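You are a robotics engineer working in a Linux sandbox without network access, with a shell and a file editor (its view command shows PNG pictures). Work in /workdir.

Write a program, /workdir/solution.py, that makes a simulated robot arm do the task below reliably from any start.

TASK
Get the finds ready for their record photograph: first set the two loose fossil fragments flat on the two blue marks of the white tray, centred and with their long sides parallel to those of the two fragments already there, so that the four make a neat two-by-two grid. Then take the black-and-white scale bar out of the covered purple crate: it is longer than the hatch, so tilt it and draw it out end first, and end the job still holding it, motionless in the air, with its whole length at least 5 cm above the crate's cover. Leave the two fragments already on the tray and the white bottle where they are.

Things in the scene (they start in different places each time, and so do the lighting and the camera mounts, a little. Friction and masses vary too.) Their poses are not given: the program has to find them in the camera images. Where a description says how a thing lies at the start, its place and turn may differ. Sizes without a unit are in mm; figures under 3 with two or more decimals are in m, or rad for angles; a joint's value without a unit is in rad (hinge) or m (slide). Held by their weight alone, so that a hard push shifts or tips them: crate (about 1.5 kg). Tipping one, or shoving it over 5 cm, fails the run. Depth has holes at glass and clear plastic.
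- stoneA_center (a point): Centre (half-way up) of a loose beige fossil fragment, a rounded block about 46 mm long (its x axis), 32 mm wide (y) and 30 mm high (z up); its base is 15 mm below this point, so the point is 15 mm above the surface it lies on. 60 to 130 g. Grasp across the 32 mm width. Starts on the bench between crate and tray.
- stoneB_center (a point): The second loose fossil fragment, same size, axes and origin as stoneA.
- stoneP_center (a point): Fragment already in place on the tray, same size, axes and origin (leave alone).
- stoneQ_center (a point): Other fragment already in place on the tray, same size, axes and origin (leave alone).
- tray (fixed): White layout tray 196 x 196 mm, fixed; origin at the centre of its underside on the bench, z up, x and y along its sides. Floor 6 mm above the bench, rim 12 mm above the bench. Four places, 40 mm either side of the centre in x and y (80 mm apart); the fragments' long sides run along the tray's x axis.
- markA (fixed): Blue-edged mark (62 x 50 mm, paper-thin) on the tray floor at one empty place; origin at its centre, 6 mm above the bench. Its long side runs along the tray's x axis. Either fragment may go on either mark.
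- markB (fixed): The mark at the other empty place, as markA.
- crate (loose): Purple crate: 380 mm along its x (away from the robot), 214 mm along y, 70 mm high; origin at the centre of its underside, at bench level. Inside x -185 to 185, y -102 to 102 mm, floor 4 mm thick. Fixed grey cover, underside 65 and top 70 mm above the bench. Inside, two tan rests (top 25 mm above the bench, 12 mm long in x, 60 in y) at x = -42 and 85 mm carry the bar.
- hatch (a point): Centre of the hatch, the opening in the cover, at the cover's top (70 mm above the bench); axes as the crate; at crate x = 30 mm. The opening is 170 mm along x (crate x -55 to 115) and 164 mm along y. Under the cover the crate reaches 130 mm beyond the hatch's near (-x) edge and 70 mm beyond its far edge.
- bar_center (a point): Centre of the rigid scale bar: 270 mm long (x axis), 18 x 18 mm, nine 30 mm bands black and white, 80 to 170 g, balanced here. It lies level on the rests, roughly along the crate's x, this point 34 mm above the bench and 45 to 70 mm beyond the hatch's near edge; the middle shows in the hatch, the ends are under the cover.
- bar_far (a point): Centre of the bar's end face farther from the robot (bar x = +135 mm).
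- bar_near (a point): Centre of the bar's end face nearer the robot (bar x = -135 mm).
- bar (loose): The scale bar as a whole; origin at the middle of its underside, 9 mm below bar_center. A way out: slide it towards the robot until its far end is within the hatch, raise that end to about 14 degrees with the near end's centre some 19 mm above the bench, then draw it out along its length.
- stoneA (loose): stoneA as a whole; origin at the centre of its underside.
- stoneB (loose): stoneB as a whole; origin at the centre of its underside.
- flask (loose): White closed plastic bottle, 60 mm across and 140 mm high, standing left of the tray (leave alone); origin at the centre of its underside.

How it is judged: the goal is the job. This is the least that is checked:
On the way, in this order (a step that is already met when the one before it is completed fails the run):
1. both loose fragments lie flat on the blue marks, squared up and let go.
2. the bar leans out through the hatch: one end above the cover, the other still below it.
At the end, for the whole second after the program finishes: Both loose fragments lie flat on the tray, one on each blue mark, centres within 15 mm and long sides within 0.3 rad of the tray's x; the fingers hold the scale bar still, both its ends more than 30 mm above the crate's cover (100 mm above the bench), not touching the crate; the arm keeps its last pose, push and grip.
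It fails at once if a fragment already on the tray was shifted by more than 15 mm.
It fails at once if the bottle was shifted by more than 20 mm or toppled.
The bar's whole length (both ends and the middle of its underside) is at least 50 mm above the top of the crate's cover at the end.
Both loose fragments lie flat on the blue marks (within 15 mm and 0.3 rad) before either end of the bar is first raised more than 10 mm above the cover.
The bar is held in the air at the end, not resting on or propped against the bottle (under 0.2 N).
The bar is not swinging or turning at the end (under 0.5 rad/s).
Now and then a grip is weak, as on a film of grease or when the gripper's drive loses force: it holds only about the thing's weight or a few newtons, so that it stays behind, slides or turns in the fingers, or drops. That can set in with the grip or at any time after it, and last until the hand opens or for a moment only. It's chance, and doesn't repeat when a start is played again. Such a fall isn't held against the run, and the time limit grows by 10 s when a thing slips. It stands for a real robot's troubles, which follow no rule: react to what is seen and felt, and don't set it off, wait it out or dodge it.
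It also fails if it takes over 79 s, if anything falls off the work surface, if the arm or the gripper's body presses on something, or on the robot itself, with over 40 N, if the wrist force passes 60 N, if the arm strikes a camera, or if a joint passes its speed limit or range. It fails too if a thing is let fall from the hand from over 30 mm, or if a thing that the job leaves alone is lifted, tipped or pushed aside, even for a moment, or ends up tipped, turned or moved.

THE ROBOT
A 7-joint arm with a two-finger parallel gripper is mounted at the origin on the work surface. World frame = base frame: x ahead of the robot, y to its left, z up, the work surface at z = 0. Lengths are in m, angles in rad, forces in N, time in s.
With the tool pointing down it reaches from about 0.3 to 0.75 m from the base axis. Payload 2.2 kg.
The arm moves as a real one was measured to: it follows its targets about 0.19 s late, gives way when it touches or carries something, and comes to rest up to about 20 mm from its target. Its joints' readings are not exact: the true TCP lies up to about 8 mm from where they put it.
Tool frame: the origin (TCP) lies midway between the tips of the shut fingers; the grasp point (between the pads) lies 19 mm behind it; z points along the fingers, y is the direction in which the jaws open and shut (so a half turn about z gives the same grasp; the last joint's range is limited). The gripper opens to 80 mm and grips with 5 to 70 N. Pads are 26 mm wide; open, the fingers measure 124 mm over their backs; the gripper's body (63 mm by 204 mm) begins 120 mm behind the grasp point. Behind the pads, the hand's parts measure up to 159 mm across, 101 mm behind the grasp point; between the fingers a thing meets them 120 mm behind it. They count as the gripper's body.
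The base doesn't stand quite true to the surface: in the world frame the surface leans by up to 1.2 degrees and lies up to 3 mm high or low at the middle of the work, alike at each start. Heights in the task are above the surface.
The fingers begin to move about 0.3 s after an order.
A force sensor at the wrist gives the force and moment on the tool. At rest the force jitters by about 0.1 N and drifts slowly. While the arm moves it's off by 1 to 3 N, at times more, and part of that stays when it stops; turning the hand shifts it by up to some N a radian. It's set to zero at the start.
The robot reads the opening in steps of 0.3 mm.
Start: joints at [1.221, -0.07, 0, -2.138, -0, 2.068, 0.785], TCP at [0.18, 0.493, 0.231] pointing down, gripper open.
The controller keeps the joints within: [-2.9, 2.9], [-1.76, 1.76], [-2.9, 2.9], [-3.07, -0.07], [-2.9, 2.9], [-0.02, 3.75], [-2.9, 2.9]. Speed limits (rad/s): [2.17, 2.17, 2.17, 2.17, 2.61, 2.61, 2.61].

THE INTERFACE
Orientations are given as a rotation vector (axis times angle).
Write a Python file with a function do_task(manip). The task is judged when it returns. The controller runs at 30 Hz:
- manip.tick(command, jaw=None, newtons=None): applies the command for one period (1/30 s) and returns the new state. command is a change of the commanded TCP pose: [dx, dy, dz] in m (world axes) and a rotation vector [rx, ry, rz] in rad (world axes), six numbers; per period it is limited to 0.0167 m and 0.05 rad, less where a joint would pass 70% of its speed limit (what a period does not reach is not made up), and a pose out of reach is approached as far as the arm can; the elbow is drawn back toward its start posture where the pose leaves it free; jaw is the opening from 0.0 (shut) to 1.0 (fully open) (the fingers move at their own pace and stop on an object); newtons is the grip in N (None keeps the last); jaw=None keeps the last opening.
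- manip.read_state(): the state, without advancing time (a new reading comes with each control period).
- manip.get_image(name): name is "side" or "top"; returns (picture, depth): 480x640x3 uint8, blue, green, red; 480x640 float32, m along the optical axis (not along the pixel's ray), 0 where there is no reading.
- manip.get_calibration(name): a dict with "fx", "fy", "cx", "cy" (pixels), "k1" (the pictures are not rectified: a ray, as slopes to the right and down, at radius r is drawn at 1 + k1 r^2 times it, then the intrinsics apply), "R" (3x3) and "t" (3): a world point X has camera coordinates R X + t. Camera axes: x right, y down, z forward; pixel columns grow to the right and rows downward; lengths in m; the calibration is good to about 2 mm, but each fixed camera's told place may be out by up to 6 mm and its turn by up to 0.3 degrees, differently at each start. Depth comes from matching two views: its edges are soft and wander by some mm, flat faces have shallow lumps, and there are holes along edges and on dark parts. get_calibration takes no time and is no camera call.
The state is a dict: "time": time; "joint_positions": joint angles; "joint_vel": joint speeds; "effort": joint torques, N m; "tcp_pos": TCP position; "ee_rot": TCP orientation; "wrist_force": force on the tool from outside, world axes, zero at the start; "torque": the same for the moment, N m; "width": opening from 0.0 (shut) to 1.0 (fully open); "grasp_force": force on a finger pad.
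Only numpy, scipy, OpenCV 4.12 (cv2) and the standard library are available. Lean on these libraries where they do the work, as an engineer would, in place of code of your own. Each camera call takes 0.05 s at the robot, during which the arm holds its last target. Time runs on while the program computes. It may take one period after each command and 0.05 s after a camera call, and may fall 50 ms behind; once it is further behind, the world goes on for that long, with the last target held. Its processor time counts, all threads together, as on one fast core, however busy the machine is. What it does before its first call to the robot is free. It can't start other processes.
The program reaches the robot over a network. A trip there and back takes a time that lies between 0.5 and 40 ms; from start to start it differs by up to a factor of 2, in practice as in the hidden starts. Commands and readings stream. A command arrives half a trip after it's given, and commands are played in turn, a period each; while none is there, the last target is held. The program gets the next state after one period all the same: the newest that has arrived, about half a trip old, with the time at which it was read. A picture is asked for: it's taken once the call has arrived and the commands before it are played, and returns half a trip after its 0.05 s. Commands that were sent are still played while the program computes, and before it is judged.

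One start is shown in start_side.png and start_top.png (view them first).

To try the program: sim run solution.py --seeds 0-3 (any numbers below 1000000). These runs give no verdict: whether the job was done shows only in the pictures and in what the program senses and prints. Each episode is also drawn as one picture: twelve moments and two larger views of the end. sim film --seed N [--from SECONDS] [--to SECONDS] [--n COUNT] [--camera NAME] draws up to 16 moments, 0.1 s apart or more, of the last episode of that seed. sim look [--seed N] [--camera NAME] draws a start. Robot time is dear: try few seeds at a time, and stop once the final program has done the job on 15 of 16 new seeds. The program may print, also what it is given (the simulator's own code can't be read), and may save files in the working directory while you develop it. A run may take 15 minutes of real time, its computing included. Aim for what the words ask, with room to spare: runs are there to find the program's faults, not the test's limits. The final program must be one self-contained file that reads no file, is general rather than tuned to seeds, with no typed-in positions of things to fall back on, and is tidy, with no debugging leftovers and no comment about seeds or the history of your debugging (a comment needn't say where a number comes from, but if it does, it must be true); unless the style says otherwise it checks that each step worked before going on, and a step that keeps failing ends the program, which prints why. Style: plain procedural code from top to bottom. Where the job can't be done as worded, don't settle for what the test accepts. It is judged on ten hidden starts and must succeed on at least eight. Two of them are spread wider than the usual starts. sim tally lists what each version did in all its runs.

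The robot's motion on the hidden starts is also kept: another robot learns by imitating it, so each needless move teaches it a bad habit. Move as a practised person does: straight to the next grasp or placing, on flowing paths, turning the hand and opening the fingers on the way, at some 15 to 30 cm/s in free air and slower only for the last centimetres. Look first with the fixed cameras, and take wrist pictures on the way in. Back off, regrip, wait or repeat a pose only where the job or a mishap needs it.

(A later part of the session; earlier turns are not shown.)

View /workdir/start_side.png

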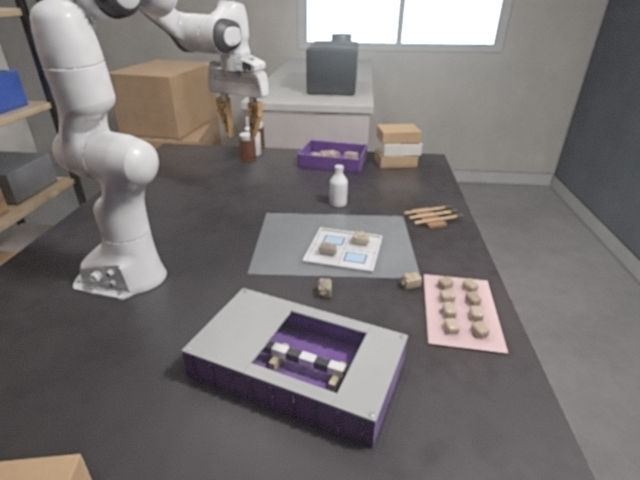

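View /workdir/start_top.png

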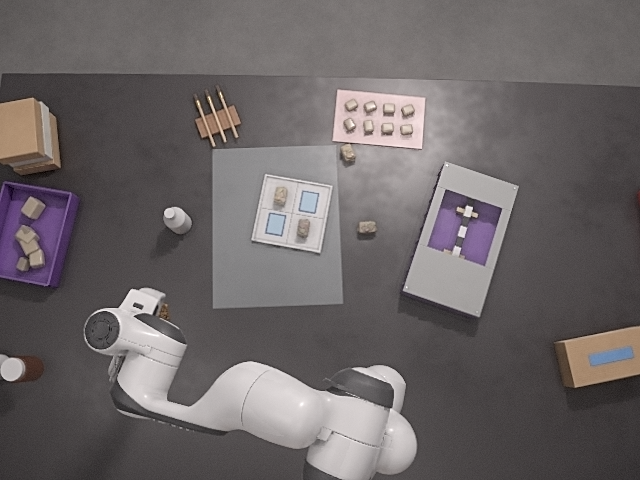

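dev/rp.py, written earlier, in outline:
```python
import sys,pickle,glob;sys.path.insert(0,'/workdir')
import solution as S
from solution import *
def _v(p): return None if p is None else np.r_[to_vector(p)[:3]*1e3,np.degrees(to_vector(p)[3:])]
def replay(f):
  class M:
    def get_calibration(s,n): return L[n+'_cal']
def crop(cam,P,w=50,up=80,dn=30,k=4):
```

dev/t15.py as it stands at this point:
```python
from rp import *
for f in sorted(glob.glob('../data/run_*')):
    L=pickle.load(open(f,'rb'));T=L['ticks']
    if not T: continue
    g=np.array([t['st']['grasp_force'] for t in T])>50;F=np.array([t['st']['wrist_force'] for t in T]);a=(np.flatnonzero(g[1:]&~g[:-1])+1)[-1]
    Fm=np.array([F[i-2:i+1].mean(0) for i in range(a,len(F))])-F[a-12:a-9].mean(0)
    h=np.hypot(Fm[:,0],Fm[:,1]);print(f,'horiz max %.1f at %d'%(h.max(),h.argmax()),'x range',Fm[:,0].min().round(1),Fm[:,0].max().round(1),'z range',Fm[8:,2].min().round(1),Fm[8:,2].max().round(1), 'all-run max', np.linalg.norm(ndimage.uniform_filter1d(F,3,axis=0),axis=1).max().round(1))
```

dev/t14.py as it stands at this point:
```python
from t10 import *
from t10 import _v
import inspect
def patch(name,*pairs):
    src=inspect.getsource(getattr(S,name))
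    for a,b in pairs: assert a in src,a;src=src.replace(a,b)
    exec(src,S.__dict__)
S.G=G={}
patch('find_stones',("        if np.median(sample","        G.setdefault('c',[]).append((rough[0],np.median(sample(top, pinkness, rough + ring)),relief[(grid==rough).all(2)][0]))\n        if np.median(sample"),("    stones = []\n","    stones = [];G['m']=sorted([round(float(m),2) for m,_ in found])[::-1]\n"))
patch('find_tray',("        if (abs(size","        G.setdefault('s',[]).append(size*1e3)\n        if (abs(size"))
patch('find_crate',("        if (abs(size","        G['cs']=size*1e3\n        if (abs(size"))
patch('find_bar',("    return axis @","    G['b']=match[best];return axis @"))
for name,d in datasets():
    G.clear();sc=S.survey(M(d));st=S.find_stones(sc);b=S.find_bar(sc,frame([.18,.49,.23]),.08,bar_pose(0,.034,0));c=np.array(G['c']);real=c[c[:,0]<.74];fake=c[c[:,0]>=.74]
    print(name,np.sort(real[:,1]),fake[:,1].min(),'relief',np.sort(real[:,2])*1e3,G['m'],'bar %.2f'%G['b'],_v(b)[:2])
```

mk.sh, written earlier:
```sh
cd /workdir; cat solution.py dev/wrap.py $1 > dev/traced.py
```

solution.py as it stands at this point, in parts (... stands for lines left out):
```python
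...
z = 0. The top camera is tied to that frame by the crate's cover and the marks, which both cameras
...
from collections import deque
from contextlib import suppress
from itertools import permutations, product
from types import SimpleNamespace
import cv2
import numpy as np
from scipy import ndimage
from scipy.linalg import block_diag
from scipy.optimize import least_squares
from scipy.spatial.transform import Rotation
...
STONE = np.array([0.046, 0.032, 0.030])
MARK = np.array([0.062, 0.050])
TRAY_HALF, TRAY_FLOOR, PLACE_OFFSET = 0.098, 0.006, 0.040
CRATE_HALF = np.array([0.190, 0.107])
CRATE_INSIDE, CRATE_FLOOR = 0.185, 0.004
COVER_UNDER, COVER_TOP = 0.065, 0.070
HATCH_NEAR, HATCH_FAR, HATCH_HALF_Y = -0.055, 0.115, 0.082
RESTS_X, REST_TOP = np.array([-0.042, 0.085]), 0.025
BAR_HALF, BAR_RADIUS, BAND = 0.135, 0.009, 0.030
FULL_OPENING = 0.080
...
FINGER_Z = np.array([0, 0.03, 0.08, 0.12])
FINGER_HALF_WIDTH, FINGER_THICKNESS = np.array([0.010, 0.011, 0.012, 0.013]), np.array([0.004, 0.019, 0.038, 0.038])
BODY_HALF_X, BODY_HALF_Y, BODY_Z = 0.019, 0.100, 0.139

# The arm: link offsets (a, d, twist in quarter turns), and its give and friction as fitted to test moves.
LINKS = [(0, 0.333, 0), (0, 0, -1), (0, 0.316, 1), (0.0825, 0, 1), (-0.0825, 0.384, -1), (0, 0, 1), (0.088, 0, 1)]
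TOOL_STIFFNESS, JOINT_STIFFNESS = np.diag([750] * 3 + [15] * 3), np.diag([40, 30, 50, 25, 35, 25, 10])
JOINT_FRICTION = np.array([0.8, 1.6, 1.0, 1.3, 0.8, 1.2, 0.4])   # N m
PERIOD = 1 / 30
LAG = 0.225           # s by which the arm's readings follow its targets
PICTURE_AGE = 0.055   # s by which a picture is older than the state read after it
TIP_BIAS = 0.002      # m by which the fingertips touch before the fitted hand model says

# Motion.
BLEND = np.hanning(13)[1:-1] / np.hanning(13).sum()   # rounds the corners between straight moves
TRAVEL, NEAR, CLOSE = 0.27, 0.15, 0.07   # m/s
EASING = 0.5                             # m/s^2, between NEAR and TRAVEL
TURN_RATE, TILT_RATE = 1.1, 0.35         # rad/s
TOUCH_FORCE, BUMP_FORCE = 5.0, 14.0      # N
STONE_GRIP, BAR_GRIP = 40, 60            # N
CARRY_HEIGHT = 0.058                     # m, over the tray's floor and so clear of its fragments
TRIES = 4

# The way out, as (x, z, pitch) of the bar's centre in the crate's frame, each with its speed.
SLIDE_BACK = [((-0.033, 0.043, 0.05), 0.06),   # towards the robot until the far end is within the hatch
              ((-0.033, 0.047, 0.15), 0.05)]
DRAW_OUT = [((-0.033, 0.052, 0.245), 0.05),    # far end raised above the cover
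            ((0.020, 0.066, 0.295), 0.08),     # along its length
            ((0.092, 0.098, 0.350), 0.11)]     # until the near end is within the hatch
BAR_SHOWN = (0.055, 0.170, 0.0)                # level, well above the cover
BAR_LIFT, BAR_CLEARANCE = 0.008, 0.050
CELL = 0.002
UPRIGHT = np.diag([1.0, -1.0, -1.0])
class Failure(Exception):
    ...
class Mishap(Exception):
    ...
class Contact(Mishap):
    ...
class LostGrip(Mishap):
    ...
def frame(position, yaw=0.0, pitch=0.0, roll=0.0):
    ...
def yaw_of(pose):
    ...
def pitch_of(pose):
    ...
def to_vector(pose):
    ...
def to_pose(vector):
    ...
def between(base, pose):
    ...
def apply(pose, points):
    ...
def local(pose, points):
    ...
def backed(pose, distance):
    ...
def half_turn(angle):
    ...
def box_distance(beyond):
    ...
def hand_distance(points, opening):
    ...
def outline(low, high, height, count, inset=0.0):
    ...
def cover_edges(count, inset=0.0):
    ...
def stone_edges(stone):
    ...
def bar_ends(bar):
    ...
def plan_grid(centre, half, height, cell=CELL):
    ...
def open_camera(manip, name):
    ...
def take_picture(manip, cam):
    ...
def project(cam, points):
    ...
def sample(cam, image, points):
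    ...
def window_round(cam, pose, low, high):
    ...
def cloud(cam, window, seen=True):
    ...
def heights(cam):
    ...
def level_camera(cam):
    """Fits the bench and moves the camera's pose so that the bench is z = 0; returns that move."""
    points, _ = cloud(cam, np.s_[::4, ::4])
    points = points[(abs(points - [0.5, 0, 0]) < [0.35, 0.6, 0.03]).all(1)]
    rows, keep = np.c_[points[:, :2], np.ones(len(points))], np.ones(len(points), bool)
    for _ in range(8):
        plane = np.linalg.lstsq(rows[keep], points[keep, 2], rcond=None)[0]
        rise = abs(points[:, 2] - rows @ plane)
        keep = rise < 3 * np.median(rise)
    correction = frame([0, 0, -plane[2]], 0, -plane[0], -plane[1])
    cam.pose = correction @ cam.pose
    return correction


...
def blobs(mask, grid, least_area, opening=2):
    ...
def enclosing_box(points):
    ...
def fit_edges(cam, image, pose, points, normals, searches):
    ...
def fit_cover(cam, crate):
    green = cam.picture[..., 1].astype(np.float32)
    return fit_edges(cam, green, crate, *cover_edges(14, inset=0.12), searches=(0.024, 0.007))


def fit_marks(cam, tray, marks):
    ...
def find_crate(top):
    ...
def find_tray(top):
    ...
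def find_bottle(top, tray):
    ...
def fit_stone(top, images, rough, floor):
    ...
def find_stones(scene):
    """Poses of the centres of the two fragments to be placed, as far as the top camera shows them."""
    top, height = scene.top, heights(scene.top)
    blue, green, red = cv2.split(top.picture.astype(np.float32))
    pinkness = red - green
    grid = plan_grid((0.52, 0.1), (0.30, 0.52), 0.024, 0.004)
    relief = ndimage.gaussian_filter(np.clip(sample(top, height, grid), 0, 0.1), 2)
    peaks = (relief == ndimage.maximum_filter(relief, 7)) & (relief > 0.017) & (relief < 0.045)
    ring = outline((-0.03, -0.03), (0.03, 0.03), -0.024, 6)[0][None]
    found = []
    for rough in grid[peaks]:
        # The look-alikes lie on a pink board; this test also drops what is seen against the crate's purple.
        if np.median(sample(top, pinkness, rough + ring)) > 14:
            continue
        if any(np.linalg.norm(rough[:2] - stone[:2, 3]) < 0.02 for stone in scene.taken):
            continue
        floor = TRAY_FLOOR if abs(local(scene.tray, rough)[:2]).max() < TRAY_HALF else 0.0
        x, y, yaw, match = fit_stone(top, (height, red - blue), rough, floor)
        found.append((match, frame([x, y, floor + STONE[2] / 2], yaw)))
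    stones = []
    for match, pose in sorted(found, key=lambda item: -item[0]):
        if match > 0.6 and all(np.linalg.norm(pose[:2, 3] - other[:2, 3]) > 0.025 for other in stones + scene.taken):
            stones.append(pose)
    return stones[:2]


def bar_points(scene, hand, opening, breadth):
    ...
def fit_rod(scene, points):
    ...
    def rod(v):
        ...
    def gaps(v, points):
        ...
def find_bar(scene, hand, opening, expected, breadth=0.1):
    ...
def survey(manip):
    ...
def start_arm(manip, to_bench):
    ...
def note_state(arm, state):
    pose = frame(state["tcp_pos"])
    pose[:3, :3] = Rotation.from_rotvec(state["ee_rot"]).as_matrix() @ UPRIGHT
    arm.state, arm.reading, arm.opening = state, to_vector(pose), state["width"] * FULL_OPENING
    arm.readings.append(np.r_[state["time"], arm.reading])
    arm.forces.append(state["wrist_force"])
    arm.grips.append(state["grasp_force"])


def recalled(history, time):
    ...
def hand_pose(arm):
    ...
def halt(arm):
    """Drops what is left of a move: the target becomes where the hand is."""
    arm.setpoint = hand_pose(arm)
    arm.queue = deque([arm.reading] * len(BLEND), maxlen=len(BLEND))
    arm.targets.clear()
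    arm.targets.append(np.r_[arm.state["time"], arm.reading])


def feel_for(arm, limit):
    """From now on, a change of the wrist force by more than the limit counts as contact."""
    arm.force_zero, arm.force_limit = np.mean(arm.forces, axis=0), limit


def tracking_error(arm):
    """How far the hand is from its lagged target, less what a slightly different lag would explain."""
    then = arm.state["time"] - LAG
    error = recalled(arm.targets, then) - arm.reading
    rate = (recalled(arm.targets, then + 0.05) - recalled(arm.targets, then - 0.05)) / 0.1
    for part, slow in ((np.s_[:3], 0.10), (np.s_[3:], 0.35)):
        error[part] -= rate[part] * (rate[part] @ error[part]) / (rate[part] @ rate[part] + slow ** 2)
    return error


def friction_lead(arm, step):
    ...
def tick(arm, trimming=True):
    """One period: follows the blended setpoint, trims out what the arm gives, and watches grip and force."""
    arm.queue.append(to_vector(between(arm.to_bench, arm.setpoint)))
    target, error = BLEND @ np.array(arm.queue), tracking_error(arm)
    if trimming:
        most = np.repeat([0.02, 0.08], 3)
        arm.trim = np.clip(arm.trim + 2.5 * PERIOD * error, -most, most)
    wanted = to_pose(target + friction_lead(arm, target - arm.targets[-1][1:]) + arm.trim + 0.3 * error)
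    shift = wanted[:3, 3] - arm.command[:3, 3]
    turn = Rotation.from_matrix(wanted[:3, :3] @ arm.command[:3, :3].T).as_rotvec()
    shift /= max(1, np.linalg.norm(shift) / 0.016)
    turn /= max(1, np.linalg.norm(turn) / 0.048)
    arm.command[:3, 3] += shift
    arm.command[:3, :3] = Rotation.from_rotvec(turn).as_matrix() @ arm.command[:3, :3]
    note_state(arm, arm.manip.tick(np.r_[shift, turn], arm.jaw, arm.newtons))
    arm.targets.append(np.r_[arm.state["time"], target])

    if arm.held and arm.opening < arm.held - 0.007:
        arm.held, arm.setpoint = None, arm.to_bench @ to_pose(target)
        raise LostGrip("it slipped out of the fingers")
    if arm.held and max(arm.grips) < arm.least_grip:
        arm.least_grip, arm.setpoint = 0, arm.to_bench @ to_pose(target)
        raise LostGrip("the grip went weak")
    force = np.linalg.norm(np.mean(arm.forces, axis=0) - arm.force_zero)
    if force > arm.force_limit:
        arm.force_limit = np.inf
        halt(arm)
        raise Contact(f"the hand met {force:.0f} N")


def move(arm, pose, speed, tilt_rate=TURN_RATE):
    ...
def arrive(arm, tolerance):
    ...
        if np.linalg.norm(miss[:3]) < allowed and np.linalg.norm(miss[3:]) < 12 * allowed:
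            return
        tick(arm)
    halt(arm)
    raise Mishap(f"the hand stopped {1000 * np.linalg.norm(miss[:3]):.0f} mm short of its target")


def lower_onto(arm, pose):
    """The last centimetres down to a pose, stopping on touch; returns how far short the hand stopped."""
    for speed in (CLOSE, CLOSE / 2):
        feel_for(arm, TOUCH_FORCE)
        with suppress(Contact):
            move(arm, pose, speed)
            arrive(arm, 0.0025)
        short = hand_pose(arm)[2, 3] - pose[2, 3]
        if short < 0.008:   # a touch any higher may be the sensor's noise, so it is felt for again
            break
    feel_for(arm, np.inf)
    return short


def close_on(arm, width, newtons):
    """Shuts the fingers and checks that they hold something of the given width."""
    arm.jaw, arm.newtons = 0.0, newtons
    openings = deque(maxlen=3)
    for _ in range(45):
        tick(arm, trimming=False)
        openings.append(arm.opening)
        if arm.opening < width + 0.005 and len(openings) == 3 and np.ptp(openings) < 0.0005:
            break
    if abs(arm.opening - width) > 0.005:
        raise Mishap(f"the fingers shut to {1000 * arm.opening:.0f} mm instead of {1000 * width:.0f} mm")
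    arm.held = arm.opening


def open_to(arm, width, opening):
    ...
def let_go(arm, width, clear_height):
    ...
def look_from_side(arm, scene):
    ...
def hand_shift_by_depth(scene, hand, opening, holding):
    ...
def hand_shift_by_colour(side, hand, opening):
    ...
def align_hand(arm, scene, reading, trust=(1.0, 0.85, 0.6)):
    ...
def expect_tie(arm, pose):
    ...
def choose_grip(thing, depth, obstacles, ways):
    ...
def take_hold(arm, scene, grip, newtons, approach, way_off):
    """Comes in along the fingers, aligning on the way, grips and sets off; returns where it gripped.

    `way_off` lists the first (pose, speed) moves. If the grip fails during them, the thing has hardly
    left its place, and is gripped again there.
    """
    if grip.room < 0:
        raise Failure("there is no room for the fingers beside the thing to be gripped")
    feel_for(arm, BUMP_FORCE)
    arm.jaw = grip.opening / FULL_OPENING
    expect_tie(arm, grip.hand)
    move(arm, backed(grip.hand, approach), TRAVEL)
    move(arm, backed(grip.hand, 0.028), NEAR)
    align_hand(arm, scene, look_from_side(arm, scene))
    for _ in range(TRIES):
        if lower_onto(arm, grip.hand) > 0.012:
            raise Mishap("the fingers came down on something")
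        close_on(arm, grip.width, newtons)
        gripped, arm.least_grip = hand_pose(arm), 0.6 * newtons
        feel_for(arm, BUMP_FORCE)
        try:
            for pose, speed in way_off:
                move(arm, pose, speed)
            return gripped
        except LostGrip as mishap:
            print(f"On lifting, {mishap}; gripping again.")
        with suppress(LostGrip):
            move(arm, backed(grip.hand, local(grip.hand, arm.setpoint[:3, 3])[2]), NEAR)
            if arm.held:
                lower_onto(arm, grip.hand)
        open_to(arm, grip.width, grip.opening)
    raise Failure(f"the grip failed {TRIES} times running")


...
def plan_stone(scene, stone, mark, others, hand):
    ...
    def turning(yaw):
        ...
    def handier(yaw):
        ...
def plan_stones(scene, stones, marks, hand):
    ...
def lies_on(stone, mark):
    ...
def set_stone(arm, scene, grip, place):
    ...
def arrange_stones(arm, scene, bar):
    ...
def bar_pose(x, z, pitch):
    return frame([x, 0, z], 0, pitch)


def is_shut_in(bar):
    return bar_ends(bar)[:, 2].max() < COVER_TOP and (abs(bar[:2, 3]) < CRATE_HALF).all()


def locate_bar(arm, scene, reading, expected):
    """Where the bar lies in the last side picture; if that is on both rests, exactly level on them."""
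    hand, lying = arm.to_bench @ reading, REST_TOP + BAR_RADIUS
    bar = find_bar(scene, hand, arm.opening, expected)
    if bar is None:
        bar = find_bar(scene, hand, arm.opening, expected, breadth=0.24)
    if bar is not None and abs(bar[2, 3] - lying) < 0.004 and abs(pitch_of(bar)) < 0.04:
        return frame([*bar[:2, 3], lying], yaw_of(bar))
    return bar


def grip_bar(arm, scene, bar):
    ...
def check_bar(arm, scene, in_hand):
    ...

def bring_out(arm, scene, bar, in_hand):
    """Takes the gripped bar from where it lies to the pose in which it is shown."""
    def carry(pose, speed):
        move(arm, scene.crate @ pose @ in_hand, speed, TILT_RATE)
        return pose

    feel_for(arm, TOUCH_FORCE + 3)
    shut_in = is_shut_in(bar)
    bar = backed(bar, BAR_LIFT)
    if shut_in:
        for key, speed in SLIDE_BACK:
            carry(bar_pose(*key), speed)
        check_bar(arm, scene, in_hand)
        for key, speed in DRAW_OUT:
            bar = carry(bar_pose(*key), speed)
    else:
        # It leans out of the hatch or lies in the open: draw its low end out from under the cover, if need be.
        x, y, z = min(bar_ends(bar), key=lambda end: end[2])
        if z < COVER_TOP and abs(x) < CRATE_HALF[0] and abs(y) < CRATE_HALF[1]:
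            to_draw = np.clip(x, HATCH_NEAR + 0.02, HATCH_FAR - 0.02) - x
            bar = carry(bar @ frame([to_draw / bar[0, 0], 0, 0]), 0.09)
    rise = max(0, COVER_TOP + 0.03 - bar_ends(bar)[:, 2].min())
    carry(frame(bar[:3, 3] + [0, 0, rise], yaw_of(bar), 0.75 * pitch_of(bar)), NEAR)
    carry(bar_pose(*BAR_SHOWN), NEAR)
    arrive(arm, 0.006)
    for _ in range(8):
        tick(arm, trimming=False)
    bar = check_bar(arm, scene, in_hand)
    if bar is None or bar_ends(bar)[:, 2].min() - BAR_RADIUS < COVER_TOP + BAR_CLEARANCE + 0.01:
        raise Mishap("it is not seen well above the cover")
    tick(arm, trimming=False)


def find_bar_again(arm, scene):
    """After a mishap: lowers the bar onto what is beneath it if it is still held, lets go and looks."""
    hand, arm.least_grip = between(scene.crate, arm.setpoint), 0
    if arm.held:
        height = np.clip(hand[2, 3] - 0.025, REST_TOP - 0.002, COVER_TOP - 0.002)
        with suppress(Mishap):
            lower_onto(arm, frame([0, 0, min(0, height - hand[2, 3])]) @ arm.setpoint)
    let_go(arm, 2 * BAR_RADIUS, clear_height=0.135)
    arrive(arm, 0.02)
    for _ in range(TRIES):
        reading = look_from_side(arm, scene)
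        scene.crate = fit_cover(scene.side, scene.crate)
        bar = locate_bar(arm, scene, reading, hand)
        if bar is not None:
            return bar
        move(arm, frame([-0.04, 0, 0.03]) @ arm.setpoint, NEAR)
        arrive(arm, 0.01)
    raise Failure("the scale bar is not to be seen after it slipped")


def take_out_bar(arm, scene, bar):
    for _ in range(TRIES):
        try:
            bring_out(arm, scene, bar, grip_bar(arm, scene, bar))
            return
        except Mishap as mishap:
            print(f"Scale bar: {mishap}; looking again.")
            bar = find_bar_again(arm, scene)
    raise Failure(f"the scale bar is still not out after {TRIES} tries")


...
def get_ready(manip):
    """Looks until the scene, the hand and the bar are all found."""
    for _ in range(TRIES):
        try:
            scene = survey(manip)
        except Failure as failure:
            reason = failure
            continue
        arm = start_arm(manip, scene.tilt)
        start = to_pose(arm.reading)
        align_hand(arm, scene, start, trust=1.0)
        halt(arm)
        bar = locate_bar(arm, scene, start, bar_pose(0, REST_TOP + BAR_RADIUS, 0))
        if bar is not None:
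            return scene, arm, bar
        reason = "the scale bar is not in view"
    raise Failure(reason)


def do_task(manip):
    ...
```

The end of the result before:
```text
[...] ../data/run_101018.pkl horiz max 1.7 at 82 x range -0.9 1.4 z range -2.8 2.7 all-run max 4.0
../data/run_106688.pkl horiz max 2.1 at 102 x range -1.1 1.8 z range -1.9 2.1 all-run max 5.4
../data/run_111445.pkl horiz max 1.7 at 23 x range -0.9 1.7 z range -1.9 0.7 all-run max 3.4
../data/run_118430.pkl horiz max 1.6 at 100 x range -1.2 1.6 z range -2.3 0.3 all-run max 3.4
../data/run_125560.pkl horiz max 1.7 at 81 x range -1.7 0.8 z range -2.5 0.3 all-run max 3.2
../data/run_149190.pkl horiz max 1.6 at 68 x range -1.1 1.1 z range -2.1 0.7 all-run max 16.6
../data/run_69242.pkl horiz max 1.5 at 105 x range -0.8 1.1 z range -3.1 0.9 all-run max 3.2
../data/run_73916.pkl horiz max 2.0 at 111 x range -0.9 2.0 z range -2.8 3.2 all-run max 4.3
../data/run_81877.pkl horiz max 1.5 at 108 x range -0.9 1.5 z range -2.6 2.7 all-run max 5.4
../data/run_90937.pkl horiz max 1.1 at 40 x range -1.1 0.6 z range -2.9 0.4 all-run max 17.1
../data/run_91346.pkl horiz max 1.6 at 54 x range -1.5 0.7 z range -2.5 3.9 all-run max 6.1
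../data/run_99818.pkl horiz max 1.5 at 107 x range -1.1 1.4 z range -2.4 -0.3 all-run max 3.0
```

```bash
cd /workdir/dev; cat > t15.py <<'E'
from rp import *
for f in sorted(glob.glob('../data/run_*')):
    L=pickle.load(open(f,'rb'));T=L['ticks']
    g=np.array([t['st']['grasp_force'] for t in T])>50;F=np.array([t['st']['wrist_force'] for t in T]);a=(np.flatnonzero(g[1:]&~g[:-1])+1)[-1]
    Mo=np.array([t['st']['torque'] for t in T]);Z=Rotation.from_rotvec([t['st']['ee_rot'] for t in T]).apply([0,0,1]);arm=np.cross(Z,[0,0,-1])
    dM=ndimage.uniform_filter1d(Mo,3,axis=0)[a+10:]-Mo[a-12:a-9].mean(0);dA=arm[a+10:]-arm[a-10];k=(dM*dA).sum()/(dA*dA).sum()
    Fm=ndimage.uniform_filter1d(F,6,axis=0)[a+10:]-F[a-14:a-8].mean(0)
    print(f,'k %.2f'%k,'torque resid %.2f'%np.linalg.norm((dM-2.2*dA)[:,:2],axis=1).max(),'force6 %.1f'%np.hypot(*Fm[:,:2].T).max())
E
python3 t15.py
```

```text
../data/run_101018.pkl k 2.24 torque resid 0.11 force6 1.3
../data/run_106688.pkl k 2.22 torque resid 0.10 force6 1.5
../data/run_111445.pkl k 2.27 torque resid 0.13 force6 1.4
../data/run_118430.pkl k 2.25 torque resid 0.13 force6 1.1
../data/run_125560.pkl k 2.38 torque resid 0.16 force6 1.2
../data/run_149190.pkl k 2.36 torque resid 0.22 force6 0.9
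../data/run_69242.pkl k 2.17 torque resid 0.16 force6 1.3
../data/run_73916.pkl k 2.32 torque resid 0.15 force6 1.5
../data/run_81877.pkl k 2.37 torque resid 0.15 force6 1.3
../data/run_90937.pkl k 1.79 torque resid 0.28 force6 0.9
../data/run_91346.pkl k 2.31 torque resid 0.20 force6 1.4
../data/run_99818.pkl k 2.35 torque resid 0.15 force6 1.2
```

```bash
cd /workdir; python3 - <<'E'
s=open('solution.py').read()
def rep(a,b):
    global s
    assert s.count(a)==1,(a,s.count(a));s=s.replace(a,b)
def between(a,b,new):
    global s
    i=s.index(a);j=s.index(b,i) if b else len(s);s=s[:i]+new+s[j:]
rep("    pinkness = red - green","    pinkness = (red - green) / (red + green + 150)");rep("rough + ring)) > 14:","rough + ring)) > 0.04:")
rep("searches=(0.024, 0.007)","searches=(0.024, 0.014, 0.007)")
rep("PERIOD = 1 / 30","HAND_MOMENT = 2.25    # N m that the hand's weight would put on the wrist sensor if held level\nPERIOD = 1 / 30")
rep("STONE_GRIP, BAR_GRIP =","SNAG_MOMENT = 0.55                       # N m; dragging the crate by the bar gives about 0.9\nSTONE_GRIP, BAR_GRIP =")
rep("TRIES = 4","TRIES = 5")
rep('''    arm.forces.append(state["wrist_force"])''','''    arm.forces.append(np.r_[state["wrist_force"], state["torque"] - HAND_MOMENT * np.cross(pose[:3, 2], [0, 0, 1])])''')
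between("def feel_for","def tracking_error",'''def feel_for(arm, force, moment=np.inf, afresh=True):
    """From now on, a change in the wrist's force or tipping moment beyond these limits counts as contact."""
    arm.limits = force, moment
    if afresh:
        arm.force_zero = np.mean(arm.forces, axis=0)


''')
between("    force = np.linalg.norm(np.mean(arm.forces","def move(",'''    load = np.mean(arm.forces, axis=0) - arm.force_zero
    force, moment = np.linalg.norm(load[:3]), np.linalg.norm(load[3:5])
    if force > arm.limits[0] or moment > arm.limits[1]:
        feel_for(arm, np.inf)
        halt(arm)
        raise Contact(f"the hand met {force:.0f} N and {moment:.1f} N m")


''')
between("def lower_onto","def close_on",'''def wait(arm, seconds):
    for _ in range(round(seconds / PERIOD)):
        tick(arm, trimming=False)


def lower_onto(arm, pose, moment=np.inf):
    """The last centimetres down to a pose, stopping on touch; returns how far short the hand stopped."""
    for speed in (CLOSE, CLOSE / 2):
        feel_for(arm, TOUCH_FORCE, moment)
        with suppress(Contact):
            move(arm, pose, speed)
            arrive(arm, 0.0025)
        feel_for(arm, np.inf)
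        short = hand_pose(arm)[2, 3] - pose[2, 3]
        if short < 0.008:   # a touch any higher may be the sensor's noise, so it is felt for again
            break
        wait(arm, 0.3)
    return short


''')
rep('''        openings.append(arm.opening)
        if arm.opening < width + 0.005 and len(openings) == 3 and np.ptp(openings) < 0.0005:''','''        openings.append(arm.opening)
        if arm.opening > width + 0.005:
            feel_for(arm, np.inf)
        elif len(openings) == 3 and np.ptp(openings) < 0.0005:''')
rep('''0.6 * newtons
        feel_for(arm, BUMP_FORCE)''','''0.6 * newtons
        feel_for(arm, BUMP_FORCE, afresh=False)''')
rep("    feel_for(arm, TOUCH_FORCE + 3)","    feel_for(arm, TOUCH_FORCE + 3, SNAG_MOMENT, afresh=False)")
rep('''    for _ in range(8):
        tick(arm, trimming=False)
    bar = check_bar''','''    wait(arm, 0.25)
    bar = check_bar''')
rep('''not seen well above the cover")
    tick(arm, trimming=False)''','''not seen well above the cover")
    wait(arm, 2 * PERIOD)   # feels the grip once more after the picture''')
rep("def locate_bar(arm, scene, reading, expected):","def locate_bar(arm, scene, reading):")
rep('''    hand, lying = arm.to_bench @ reading, REST_TOP + BAR_RADIUS
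''','''    hand, lying = arm.to_bench @ reading, REST_TOP + BAR_RADIUS
    # With both ends hidden the bands repeat, but the bar starts mid-crate and is only ever slid back.
    expected = bar_pose(-0.02, lying, 0)
''')
rep("locate_bar(arm, scene, start, bar_pose(0, REST_TOP + BAR_RADIUS, 0))","locate_bar(arm, scene, start)")
between("def find_bar_again","def take_out_bar",'''def put_down_bar(arm, scene):
    """Lays the held bar across the hatch if it is already out, or else on whatever is just beneath it."""
    feel_for(arm, BUMP_FORCE)
    arrive(arm, 0.008)
    seen_hand = arm.to_bench @ look_from_side(arm, scene)
    hand = between(scene.crate, seen_hand)
    bar = find_bar(scene, seen_hand, arm.opening, hand)
    if bar is not None and bar_ends(bar)[:, 2].min() > COVER_TOP + 0.015 and abs(pitch_of(between(bar, hand))) < 0.5:
        down = scene.crate @ bar_pose((HATCH_NEAR + HATCH_FAR) / 2, COVER_TOP + BAR_RADIUS, 0) @ between(bar, hand)
        move(arm, frame([0, 0, 0.025]) @ down, NEAR)
    else:
        height = np.clip(hand[2, 3] - 0.025, REST_TOP - 0.002, COVER_TOP - 0.010)
        down = frame([0, 0, min(0, height - hand[2, 3])]) @ seen_hand
    lower_onto(arm, down, SNAG_MOMENT)


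def find_bar_again(arm, scene):
    """After a mishap: puts the bar down if it is still held, backs off and looks until it lies still."""
    arm.least_grip = 0
    if arm.held:
        with suppress(Mishap):
            put_down_bar(arm, scene)
    let_go(arm, 2 * BAR_RADIUS, clear_height=0.135)
    arrive(arm, 0.02)
    before = None
    for _ in range(2 * TRIES):
        reading = look_from_side(arm, scene)
        scene.crate = fit_cover(scene.side, scene.crate)
        bar = locate_bar(arm, scene, reading)
        if bar is None:   # the hand may be hiding it
            move(arm, frame([-0.015, 0, 0.015]) @ arm.setpoint, NEAR)
        elif before is not None and np.linalg.norm(bar[:3, 3] - before[:3, 3]) < 0.003:
            return bar
        before = bar
        wait(arm, 0.3)
    raise Failure("the scale bar is not to be seen lying still after it slipped")


''')
open('solution.py','w').write(s)
E
cd dev; python3 t14.py | sed 's/relief.*\] \[0/ [0/' | cut -c1-130 | awk '{print}' | sed 's/.*\(\[0.9.*\)/\1/' | tr '\n' ' '; cd ..
sed -i 's/^TRIES=6/TRIES=7/' dev/fault_bar.py
echo "[('drop','x>40'),('weak','z>115'),('drop','z>140'),('weak','x>60')]" > dev/plan.txt
cat > dev/fault_stone.py <<'E'
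# dev only: drops a fragment at chosen distances before its mark, and skips the bar
_PLAN=eval(open('/workdir/dev/plan2.txt').read())
def take_out_bar(arm,scene,bar): pass
def _fault(s,jaw,newtons):
    a,sc=_G['arm'],_G['scene'];h=hand_pose(a);f=_G.get('f');d=min(np.linalg.norm(h[:2,3]-m[:2,3]) for m in sc.marks)*1e3
    if f:
        if jaw and jaw>.1 or s.t>f: _G['f']=None
        else: return .5,newtons
    elif _PLAN and a.held and eval(_PLAN[0],dict(d=d,z=h[2,3]*1e3,lifting=a.least_grip>0)):
        print('INJECT',_PLAN.pop(0),_v(h));_G['f']=s.t+.25
    return jaw,newtons
E
echo "['lifting and z<12 and a' and 'lifting','not lifting and d>150','not lifting and 60<d<130']" > dev/plan2.txt
sh dev/mk.sh dev/fault_bar.py; sim run dev/traced.py --seeds 22-23 | grep -v -e align_hand -e close_on -e start_arm | sed 's/array//g'
sh dev/mk.sh dev/fault_stone.py; sim run dev/traced.py --seeds 24-26 | grep -v -e align_hand -e lower_onto -e start_arm -e find_bar | sed 's/array//g'
```

```text
[0.93, 0.93] bar 0.93 [-2.3 -0.7] [0.94, 0.92] bar 0.93 [ 2.9 -4.3] [0.94, 0.93] bar 0.92 [-6.3  5.2] [0.93, 0.92] bar 0.90 [8.8 5. ] [0.94, 0.93] bar 0.92 [-8.1 -1.4] [0.94, 0.94] bar 0.92 [3.5 3.3] [0.94, 0.93] bar 0.73 [ 5.2 -1.9] [0.95, 0.94] bar 0.93 [-7.9 -1.5] [0.94, 0.93] bar 0.69 [-1.8  4.6] [0.94, 0.93] bar 0.94 [11.  -0.7] [0.94, 0.92] bar 0.92 [13.7  2. ] [0.94, 0.92] bar 0.65 [8.1 5.2] [0.94, 0.93] bar 0.93 [ 3.6 -3.5] [0.95, 0.94] bar 0.81 [-8.3  5.9] [0.95, 0.94] bar 0.85 [-4.5 -0.2] [0.92, 0.92] bar 0.93 [-1.1 -1.9] [0.94, 0.92] bar 0.94 [-0.1 -3.9] [0.95, 0.94] bar 0.94 [5.4 6.1] [0.95, 0.94] bar 0.92 [12.9 -0.1] [0.95, 0.94] bar 0.91 [ 5.9 -3.8] [0.93, 0.91] bar 0.90 [5.3 2.3] [0.94, 0.93] bar 0.94 [1.5 6.1] [0.94, 0.93] bar 0.92 [-6.2  5.5] [0.94, 0.92] bar 0.93 [-1.9  4.1] seed 22: ran (30.16 s, 0.13 s of it while the program computed)
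  peaks (forces smoothed over 0.04 s; joint_speed as a share of its limit): {'wrist_N': 6.91, 'joint_speed': 0.35}
  printed:
    [ 0.00] survey (102ms) (([ 432. , -286.1,    0. ,    9.6,    0. ,    0. ]), ([510. , 415.7,   6. , -15.4,  -0. ,   0. ]))
    [ 0.00] find_bar (10ms) (([ 1.5,  6.1, 34. ,  2.3, -0.8, -0. ]), 'exp', ([-20.,   0.,  34.,   0.,   0.,   0.]))
    [ 5.00] lower_onto (43ms) (([-0.9,  0.9,  1.2,  0.1, -0.1, -0.1]), ([ 0.5,  0.3, -0. ]))
    [ 6.87] find_bar (11ms) (([-32.1,   2.5,  43.1,  -0.3,   2.6,   0. ]), 'exp', ([-30.5,   0.7,  42.9,  -0.1,   3.1,   0.1]))
    INJECT ('drop', 'x>40') [40.6  0.4 59.6  0.8 17.   0.3]
    Scale bar: the grip went weak; looking again.
    [ 8.99] find_bar (10ms) (([64.6, -1.7, 65.3, -3.6, 15.2,  0. ]), 'exp', ([101.9,  -2.2,  93.6,   0.1,  19.6,  -0.2]))
    [10.55] find_bar (12ms) (([-36.3,  -2. ,  33.7,  -4.6,   0.1,   0. ]), 'exp', ([-20.,   0.,  34.,   0.,   0.,   0.]))
    [10.95] find_bar (12ms) (([-36.9,  -2. ,  34. ,  -4.5,  -0.2,   0. ]), 'exp', ([-20.,   0.,  34.,   0.,   0.,   0.]))
    [12.78] lower_onto (29ms) (([-1. , -0.5,  1.4, -0.7,  0.3,  0.2]), ([2.4, 0.5, 1.1]))
    [14.24] find_bar (8ms) (([-32.6,  -0.9,  40.6,  -1.5,   1.1,   0. ]), 'exp', ([-32.5,  -3. ,  39.1,  -2.2,   2.2,  -0.1]))
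    INJECT ('weak', 'z>115') [115.2   0.9 119.4   0.2  16.9   0.2]
    Scale bar: the grip went weak; looking again.
    [16.93] find_bar (12ms) (([ 82.6,   2.8, 156.9,   0.3,  11.1,   0. ]), 'exp', ([100.9,   0.6, 148.9,  -0.2,  10.8,  -0.1]))
    [18.23] lower_onto (38ms) (([-0.9,  0.2,  2.2, -0.1,  0.1,  0. ]), ([-0.7, -0.1, -1.9]))
    [19.39] find_bar (12ms) (([30.4,  0.4, 78.5, -0.1,  0.1,  0. ]), 'exp', ([-20.,   0.,  34.,   0.,   0.,   0.]))
    [19.79] find_bar (12ms) (([30.2,  0.4, 78.7,  0.1,  0.3,  0. ]), 'exp', ([-20.,   0.,  34.,   0.,   0.,   0.]))
    [21.25] lower_onto (28ms) (([-0.8,  1.8,  0.7, -0.3,  0.2,  0.1]), ([-0.4,  0.1, -0.5]))
    INJECT ('drop', 'z>140') [ 49.7   0.3 141.    1.1   0.1  -0.1]
    [23.48] find_bar (11ms) (([ 56.2,   2.4, 172.1,   0.8,  -0. ,   0. ]), 'exp', ([ 55. ,   0.2, 174. ,   0.5,   0.2,  -0.4]))
    Scale bar: the grip went weak; looking again.
    [23.61] find_bar (12ms) (([55.7,  3.1, 78.6,  0.7, -0.3,  0. ]), 'exp', ([ 56.1,   0.1, 166.6,   0.5,   0.4,  -0.4]))
    [24.70] find_bar (12ms) (([56.2, 10.2, 78.9,  2.9, -0.1,  0. ]), 'exp', ([-20.,   0.,  34.,   0.,   0.,   0.]))
    [25.10] find_bar (16ms) (([56.6,  9.8, 78.9,  2.7, -0.2,  0. ]), 'exp', ([-20.,   0.,  34.,   0.,   0.,   0.]))
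    [26.46] lower_onto (32ms) (([ 0.9,  1.5,  1.2, -0.4, -0. ,  0. ]), ([ 0.3, -0.5, -0.7]))
    [28.62] find_bar (12ms) (([ 53.4,  -0.2, 174.4,   1.5,   0.7,   0. ]), 'exp', ([ 52.8,  -1.7, 175.2,   0.9,   0.4,  -0.2]))
    Done: both fragments are on their marks and the bar is held above the crate.
    log 90937
seed 23: ran (32.47 s, 0.09 s of it while the program computed)
  peaks (forces smoothed over 0.04 s; joint_speed as a share of its limit): {'wrist_N': 3.28, 'joint_speed': 0.3}
  printed:
    [ 0.00] survey (120ms) (([ 511.4, -250.6,    0. ,  -22.1,    0. ,    0. ]), ([462.6, 360.2,   6. ,  -5. ,  -0. ,   0. ]))
    [ 0.00] find_bar (8ms) (([ 5.2,  4.2, 32.7, -0.9,  0.4,  0. ]), 'exp', ([-20.,   0.,  34.,   0.,   0.,   0.]))
    [ 4.95] lower_onto (37ms) (([-0.9, -0.3,  2. , -0. ,  0. ,  0.1]), ([-1. , -0.8,  0.5]))
    On lifting, the grip went weak; gripping again.
    [ 6.08] lower_onto (7ms) (([-0. ,  1.7, -1.3,  0.5, -0.2,  0.1]), ([-0.9, -0.6, -0.9]))
    [ 6.55] lower_onto (2ms) (([ 1.1,  1.3,  0.9,  0.1, -0. ,  0.3]), ([-0.5, -1.2,  0.4]))
    [ 8.48] find_bar (8ms) (([-24.7,  -0.9,  42.8,  -0.2,   3.3,   0. ]), 'exp', ([-28. ,   0.5,  43.3,  -0.9,   3.1,   0. ]))
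    INJECT ('drop', 'x>40') [42.2 -0.1 62.1  0.4 16.7 -0.1]
    Scale bar: the grip went weak; looking again.
    [10.64] find_bar (13ms) (([80.9, -2.3, 69.2, -1.6, 16.2,  0. ]), 'exp', ([102.8,  -0.1,  97.6,   0. ,  19.2,  -0.3]))
    [12.23] find_bar (12ms) (([-28.8,  -2.7,  33.4,  -2.5,  -0.2,   0. ]), 'exp', ([-20.,   0.,  34.,   0.,   0.,   0.]))
    [12.63] find_bar (12ms) (([-28.5,  -3.7,  32.8,  -2.3,  -0.1,   0. ]), 'exp', ([-20.,   0.,  34.,   0.,   0.,   0.]))
    [14.69] lower_onto (34ms) (([-1. , -2. , -0.2, -0.1,  0.1, -0.1]), ([-0.9, -1.3, -0.3]))
    [16.16] find_bar (11ms) (([-25.2,  -1.4,  35.5,  -0.7,   1.9,  -0. ]), 'exp', ([-25.9,  -0.3,  35.3,  -1.4,   2.1,  -0. ]))
    INJECT ('weak', 'z>115') [108.1   0.7 119.2   0.1  17.1  -0.2]
    Scale bar: the grip went weak; looking again.
    [18.85] find_bar (10ms) (([ 82.4,   1.6, 155.3,   0.8,  10.5,   0. ]), 'exp', ([ 96.9,   0.7, 149.6,   0. ,  11.2,  -0. ]))
    [20.31] lower_onto (30ms) (([-2.4, -0.5, -0. , -0. ,  0. , -0. ]), ([-0.5, -0.9, -0.3]))
    [21.44] find_bar (12ms) (([28.2, -0.6, 78.5, -0. , -0.2,  0. ]), 'exp', ([-20.,   0.,  34.,   0.,   0.,   0.]))
    [21.84] find_bar (12ms) (([27.7, -0.7, 78.3,  0.2, -0.1,  0. ]), 'exp', ([-20.,   0.,  34.,   0.,   0.,   0.]))
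    [23.57] lower_onto (48ms) (([-1.4,  1.1, -1.8, -0.2,  0.1, -0.1]), ([-0.9, -0.6, -0. ]))
    INJECT ('drop', 'z>140') [ 49.5  -1.8 141.5  -0.1   0.4  -0.2]
    [25.87] find_bar (9ms) (([ 54.6,  -1.7, 170.2,   0.2,   0.2,   0. ]), 'exp', ([ 54.5,  -2.6, 173.1,  -0.1,   0.3,  -0.2]))
    Scale bar: the grip went weak; looking again.
    [25.99] find_bar (11ms) (([54.9, -0.9, 79.6,  1.2,  0.2,  0. ]), 'exp', ([ 57. ,  -2.6, 168.4,  -0.1,   0.8,  -0.2]))
    [27.05] find_bar (12ms) (([55. ,  5.8, 78.3,  3.1,  0.3, -0. ]), 'exp', ([-20.,   0.,  34.,   0.,   0.,   0.]))
    [27.45] find_bar (12ms) (([54.8,  5.8, 78.7,  3. ,  0.1, -0. ]), 'exp', ([-20.,   0.,  34.,   0.,   0.,   0.]))
    [28.81] lower_onto (35ms) (([ 0. ,  1.8,  1.1,  0.4, -0. ,  0.1]), ([-0.8, -0.9, -0.4]))
    [30.98] find_bar (11ms) (([ 55.1,   0.6, 173.9,   0.3,  -0.1,   0. ]), 'exp', ([ 54.5,  -0.2, 174.8,   0.1,   0.3,   0.1]))
    Done: both fragments are on their marks and the bar is held above the crate.
    log 84294
seed 22 drawn, picture: /workdir/pics/film_37_22.png
seed 23 drawn, picture: /workdir/pics/film_37_23.png
2 run
seed 24: ran (36.44 s, 0.33 s of it while the program computed)
  peaks (forces smoothed over 0.04 s; joint_speed as a share of its limit): {'wrist_N': 20.86, 'joint_speed': 0.58}
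  printed:
    [ 0.00] survey (124ms) (([ 520.2, -286.9,    0. ,   12.8,    0. ,    0. ]), ([455.1, 257.2,   6. ,  -3. ,  -0. ,   0. ]))
    [ 0.00] find_stones (36ms) [(([466.8,  27.9, -88. ]), ([ -16.5, -268.3,  -85. ])), (([707.2, 110.3,  79.2]), ([ 219.4, -173.6,   82.1]))]
    [ 0.00] plan_stones (4ms) [(([466.8,  27.9,   8. ,  92. ,   0. ,   0. ]), 58, 13), (([707.2, 110.3,   8. ,  79.2,   0. ,   0. ]), 58, 13)]
    [ 4.61] close_on (34ms) (29.8, 39.9)
    INJECT lifting [466.1  28.9   6.3  92.4   0.2   0.3]
    On lifting, the grip went weak; gripping again.
    INJECT not lifting and d>150 [467.4  27.4  14.7  92.4  -0.6   0.3]
    [ 9.11] close_on (43ms) (29.8, 39.9)
    On lifting, the grip went weak; gripping again.
    [12.21] close_on (36ms) (29.2, 40.0)
    INJECT not lifting and 60<d<130 [441.1 174.6  69.9  40.7  -0.7   0.4]
    Fragment: it slipped out of the fingers; looking again.
    [18.80] find_stones (46ms) [(([707.1, 110.2,  75.7]), ([ 219.2, -173.7,   78.7])), (([396.3, 302.9,  -5. ]), ([-21.2,   2.6,  -2. ]))]
    [18.80] plan_stones (8ms) [(([707.1, 110.2,   8. ,  75.7,   0. ,   0. ]), 58, 13), (([396.3, 302.9,  14. ,  -5. ,   0. ,   0. ]), 58, 13)]
    [22.91] close_on (40ms) (29.5, 40.0)
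    [29.62] close_on (39ms) (29.2, 40.0)
    [34.93] find_stones (41ms) [(([423.8, 303.9,   0.3]), ([6.3, 5.1, 3.3])), (([503.1, 298.5,  -2.6]), ([5.7, 3.8, 0.4]))]
    Done: both fragments are on their marks and the bar is held above the crate.
    log 114457
seed 25: ran (34.35 s, 0.33 s of it while the program computed)
  peaks (forces smoothed over 0.04 s; joint_speed as a share of its limit): {'wrist_N': 18.48, 'joint_speed': 0.53}
  printed:
    [ 0.00] survey (129ms) (([ 447.8, -287.7,    0. ,   10.3,    0. ,    0. ]), ([521.5, 381.8,   6. ,  14.5,   0. ,   0. ]))
    [ 0.00] find_stones (36ms) [(([563.4,  73.7,  84.5]), ([   3.2, -268.9,   69.9])), (([616. , -37.1,  62.8]), ([  26.3, -389.3,   48.2]))]
    [ 0.00] plan_stones (4ms) [(([616. , -37.1,   8. ,  62.8,   0. ,   0. ]), 58, 13), (([563.4,  73.7,   8. ,  84.5,   0. ,   0. ]), 58, 13)]
    [ 5.03] close_on (38ms) (29.8, 40.0)
    INJECT lifting [616.1 -35.1   6.   63.5   0.1   0.2]
    On lifting, the grip went weak; gripping again.
    INJECT not lifting and d>150 [618.  -37.5  14.1  62.9  -0.7  -0.3]
    [ 9.59] close_on (43ms) (29.8, 40.0)
    INJECT not lifting and 60<d<130 [528.  214.6  72.3  30.9   0.3  -0. ]
    Fragment: it slipped out of the fingers; looking again.
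    [16.51] find_stones (35ms) [(([563.3,  73.4,  81.9]), ([   3. , -269.1,   67.4])), (([465.2, 350.3,  33.6]), ([-22.4,  23.5,  19. ]))]
    [16.51] plan_stones (12ms) [(([563.3,  73.4,   8. ,  81.9,   0. ,   0. ]), 58, 13), (([465.2, 350.3,  14. ,  33.6,   0. ,   0. ]), 58, 1)]
    [20.57] close_on (39ms) (29.5, 40.0)
    [27.27] close_on (42ms) (29.8, 39.8)
    [32.83] find_stones (39ms) [(([493.8, 336.6,  21.4]), ([1.8, 3.1, 6.8])), (([474.7, 408.5,  18.8]), ([ 1.4, -2.4,  4.3]))]
    Done: both fragments are on their marks and the bar is held above the crate.
    log 94882
seed 26: ran (37.97 s, 0.4 s of it while the program computed)
  peaks (forces smoothed over 0.04 s; joint_speed as a share of its limit): {'wrist_N': 14.52, 'joint_speed': 0.58}
  printed:
    [ 0.00] survey (130ms) (([ 527.6, -237.7,    0. ,    8.8,    0. ,    0. ]), ([530.8, 284.6,   6. ,  -5.2,  -0. ,   0. ]))
    [ 0.00] find_stones (40ms) [(([578.2,  86.8, -49.8]), ([  25.1, -152.7,  -44.6])), (([687.5,  23.6, -81.4]), ([ 139.7, -205.8,  -76.2]))]
    [ 0.00] plan_stones (4ms) [(([578.2,  86.8,   8. , -49.8,   0. ,   0. ]), 58, 13), (([687.5,  23.6,   8. , -81.4,   0. ,   0. ]), 58, 13)]
    [ 4.69] close_on (38ms) (29.8, 40.0)
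    INJECT lifting [576.4  89.1   6.6 -49.8  -0.4  -0.2]
    On lifting, the grip went weak; gripping again.
    INJECT not lifting and d>150 [579.8  87.1  14.8 -50.    0.7  -0.4]
    Fragment: the fingers came down on something; looking again.
    [10.79] find_stones (43ms) [(([611. , 109.1, -46.2]), ([  55.8, -127.5,  -41. ])), (([687.2,  24.6, -77. ]), ([ 139.2, -204.8,  -71.8]))]
    [10.79] plan_stones (4ms) [(([687.2,  24.6,   8. , -77. ,   0. ,   0. ]), 58, 13), (([611. , 109.1,   8. , -46.2,   0. ,   0. ]), 58, 13)]
    [14.38] close_on (35ms) (29.8, 40.0)
    INJECT not lifting and 60<d<130 [640.  145.2  64.5 -49.7  -0.4   0. ]
    Fragment: it slipped out of the fingers; looking again.
    [20.65] find_stones (47ms) [(([611. , 108.9, -46.8]), ([  55.8, -127.7,  -41.6])), (([558.6, 278.8,  -3.5]), ([-11.7,  36.7,   1.7]))]
    [20.65] plan_stones (19ms) [(([558.6, 278.8,  14. ,  -3.5,   0. ,   0. ]), 58, 13), (([611. , 108.9,   8. , -46.8,   0. ,   0. ]), 58, 13)]
    [25.23] close_on (43ms) (29.8, 39.9)
    [30.98] close_on (38ms) (29.8, 40.0)
    [36.47] find_stones (42ms) [(([575.6, 317.9,  -5.9]), ([ 1.7, -3. , -0.8])), (([571.4, 238.7,  -0.2]), ([ 4.6, -2.1,  5. ]))]
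    Done: both fragments are on their marks and the bar is held above the crate.
    log 97392
seed 24 drawn, picture: /workdir/pics/film_40_24.png
seed 25 drawn, picture: /workdir/pics/film_40_25.png
seed 26 drawn, picture: /workdir/pics/film_40_26.png
3 run
```

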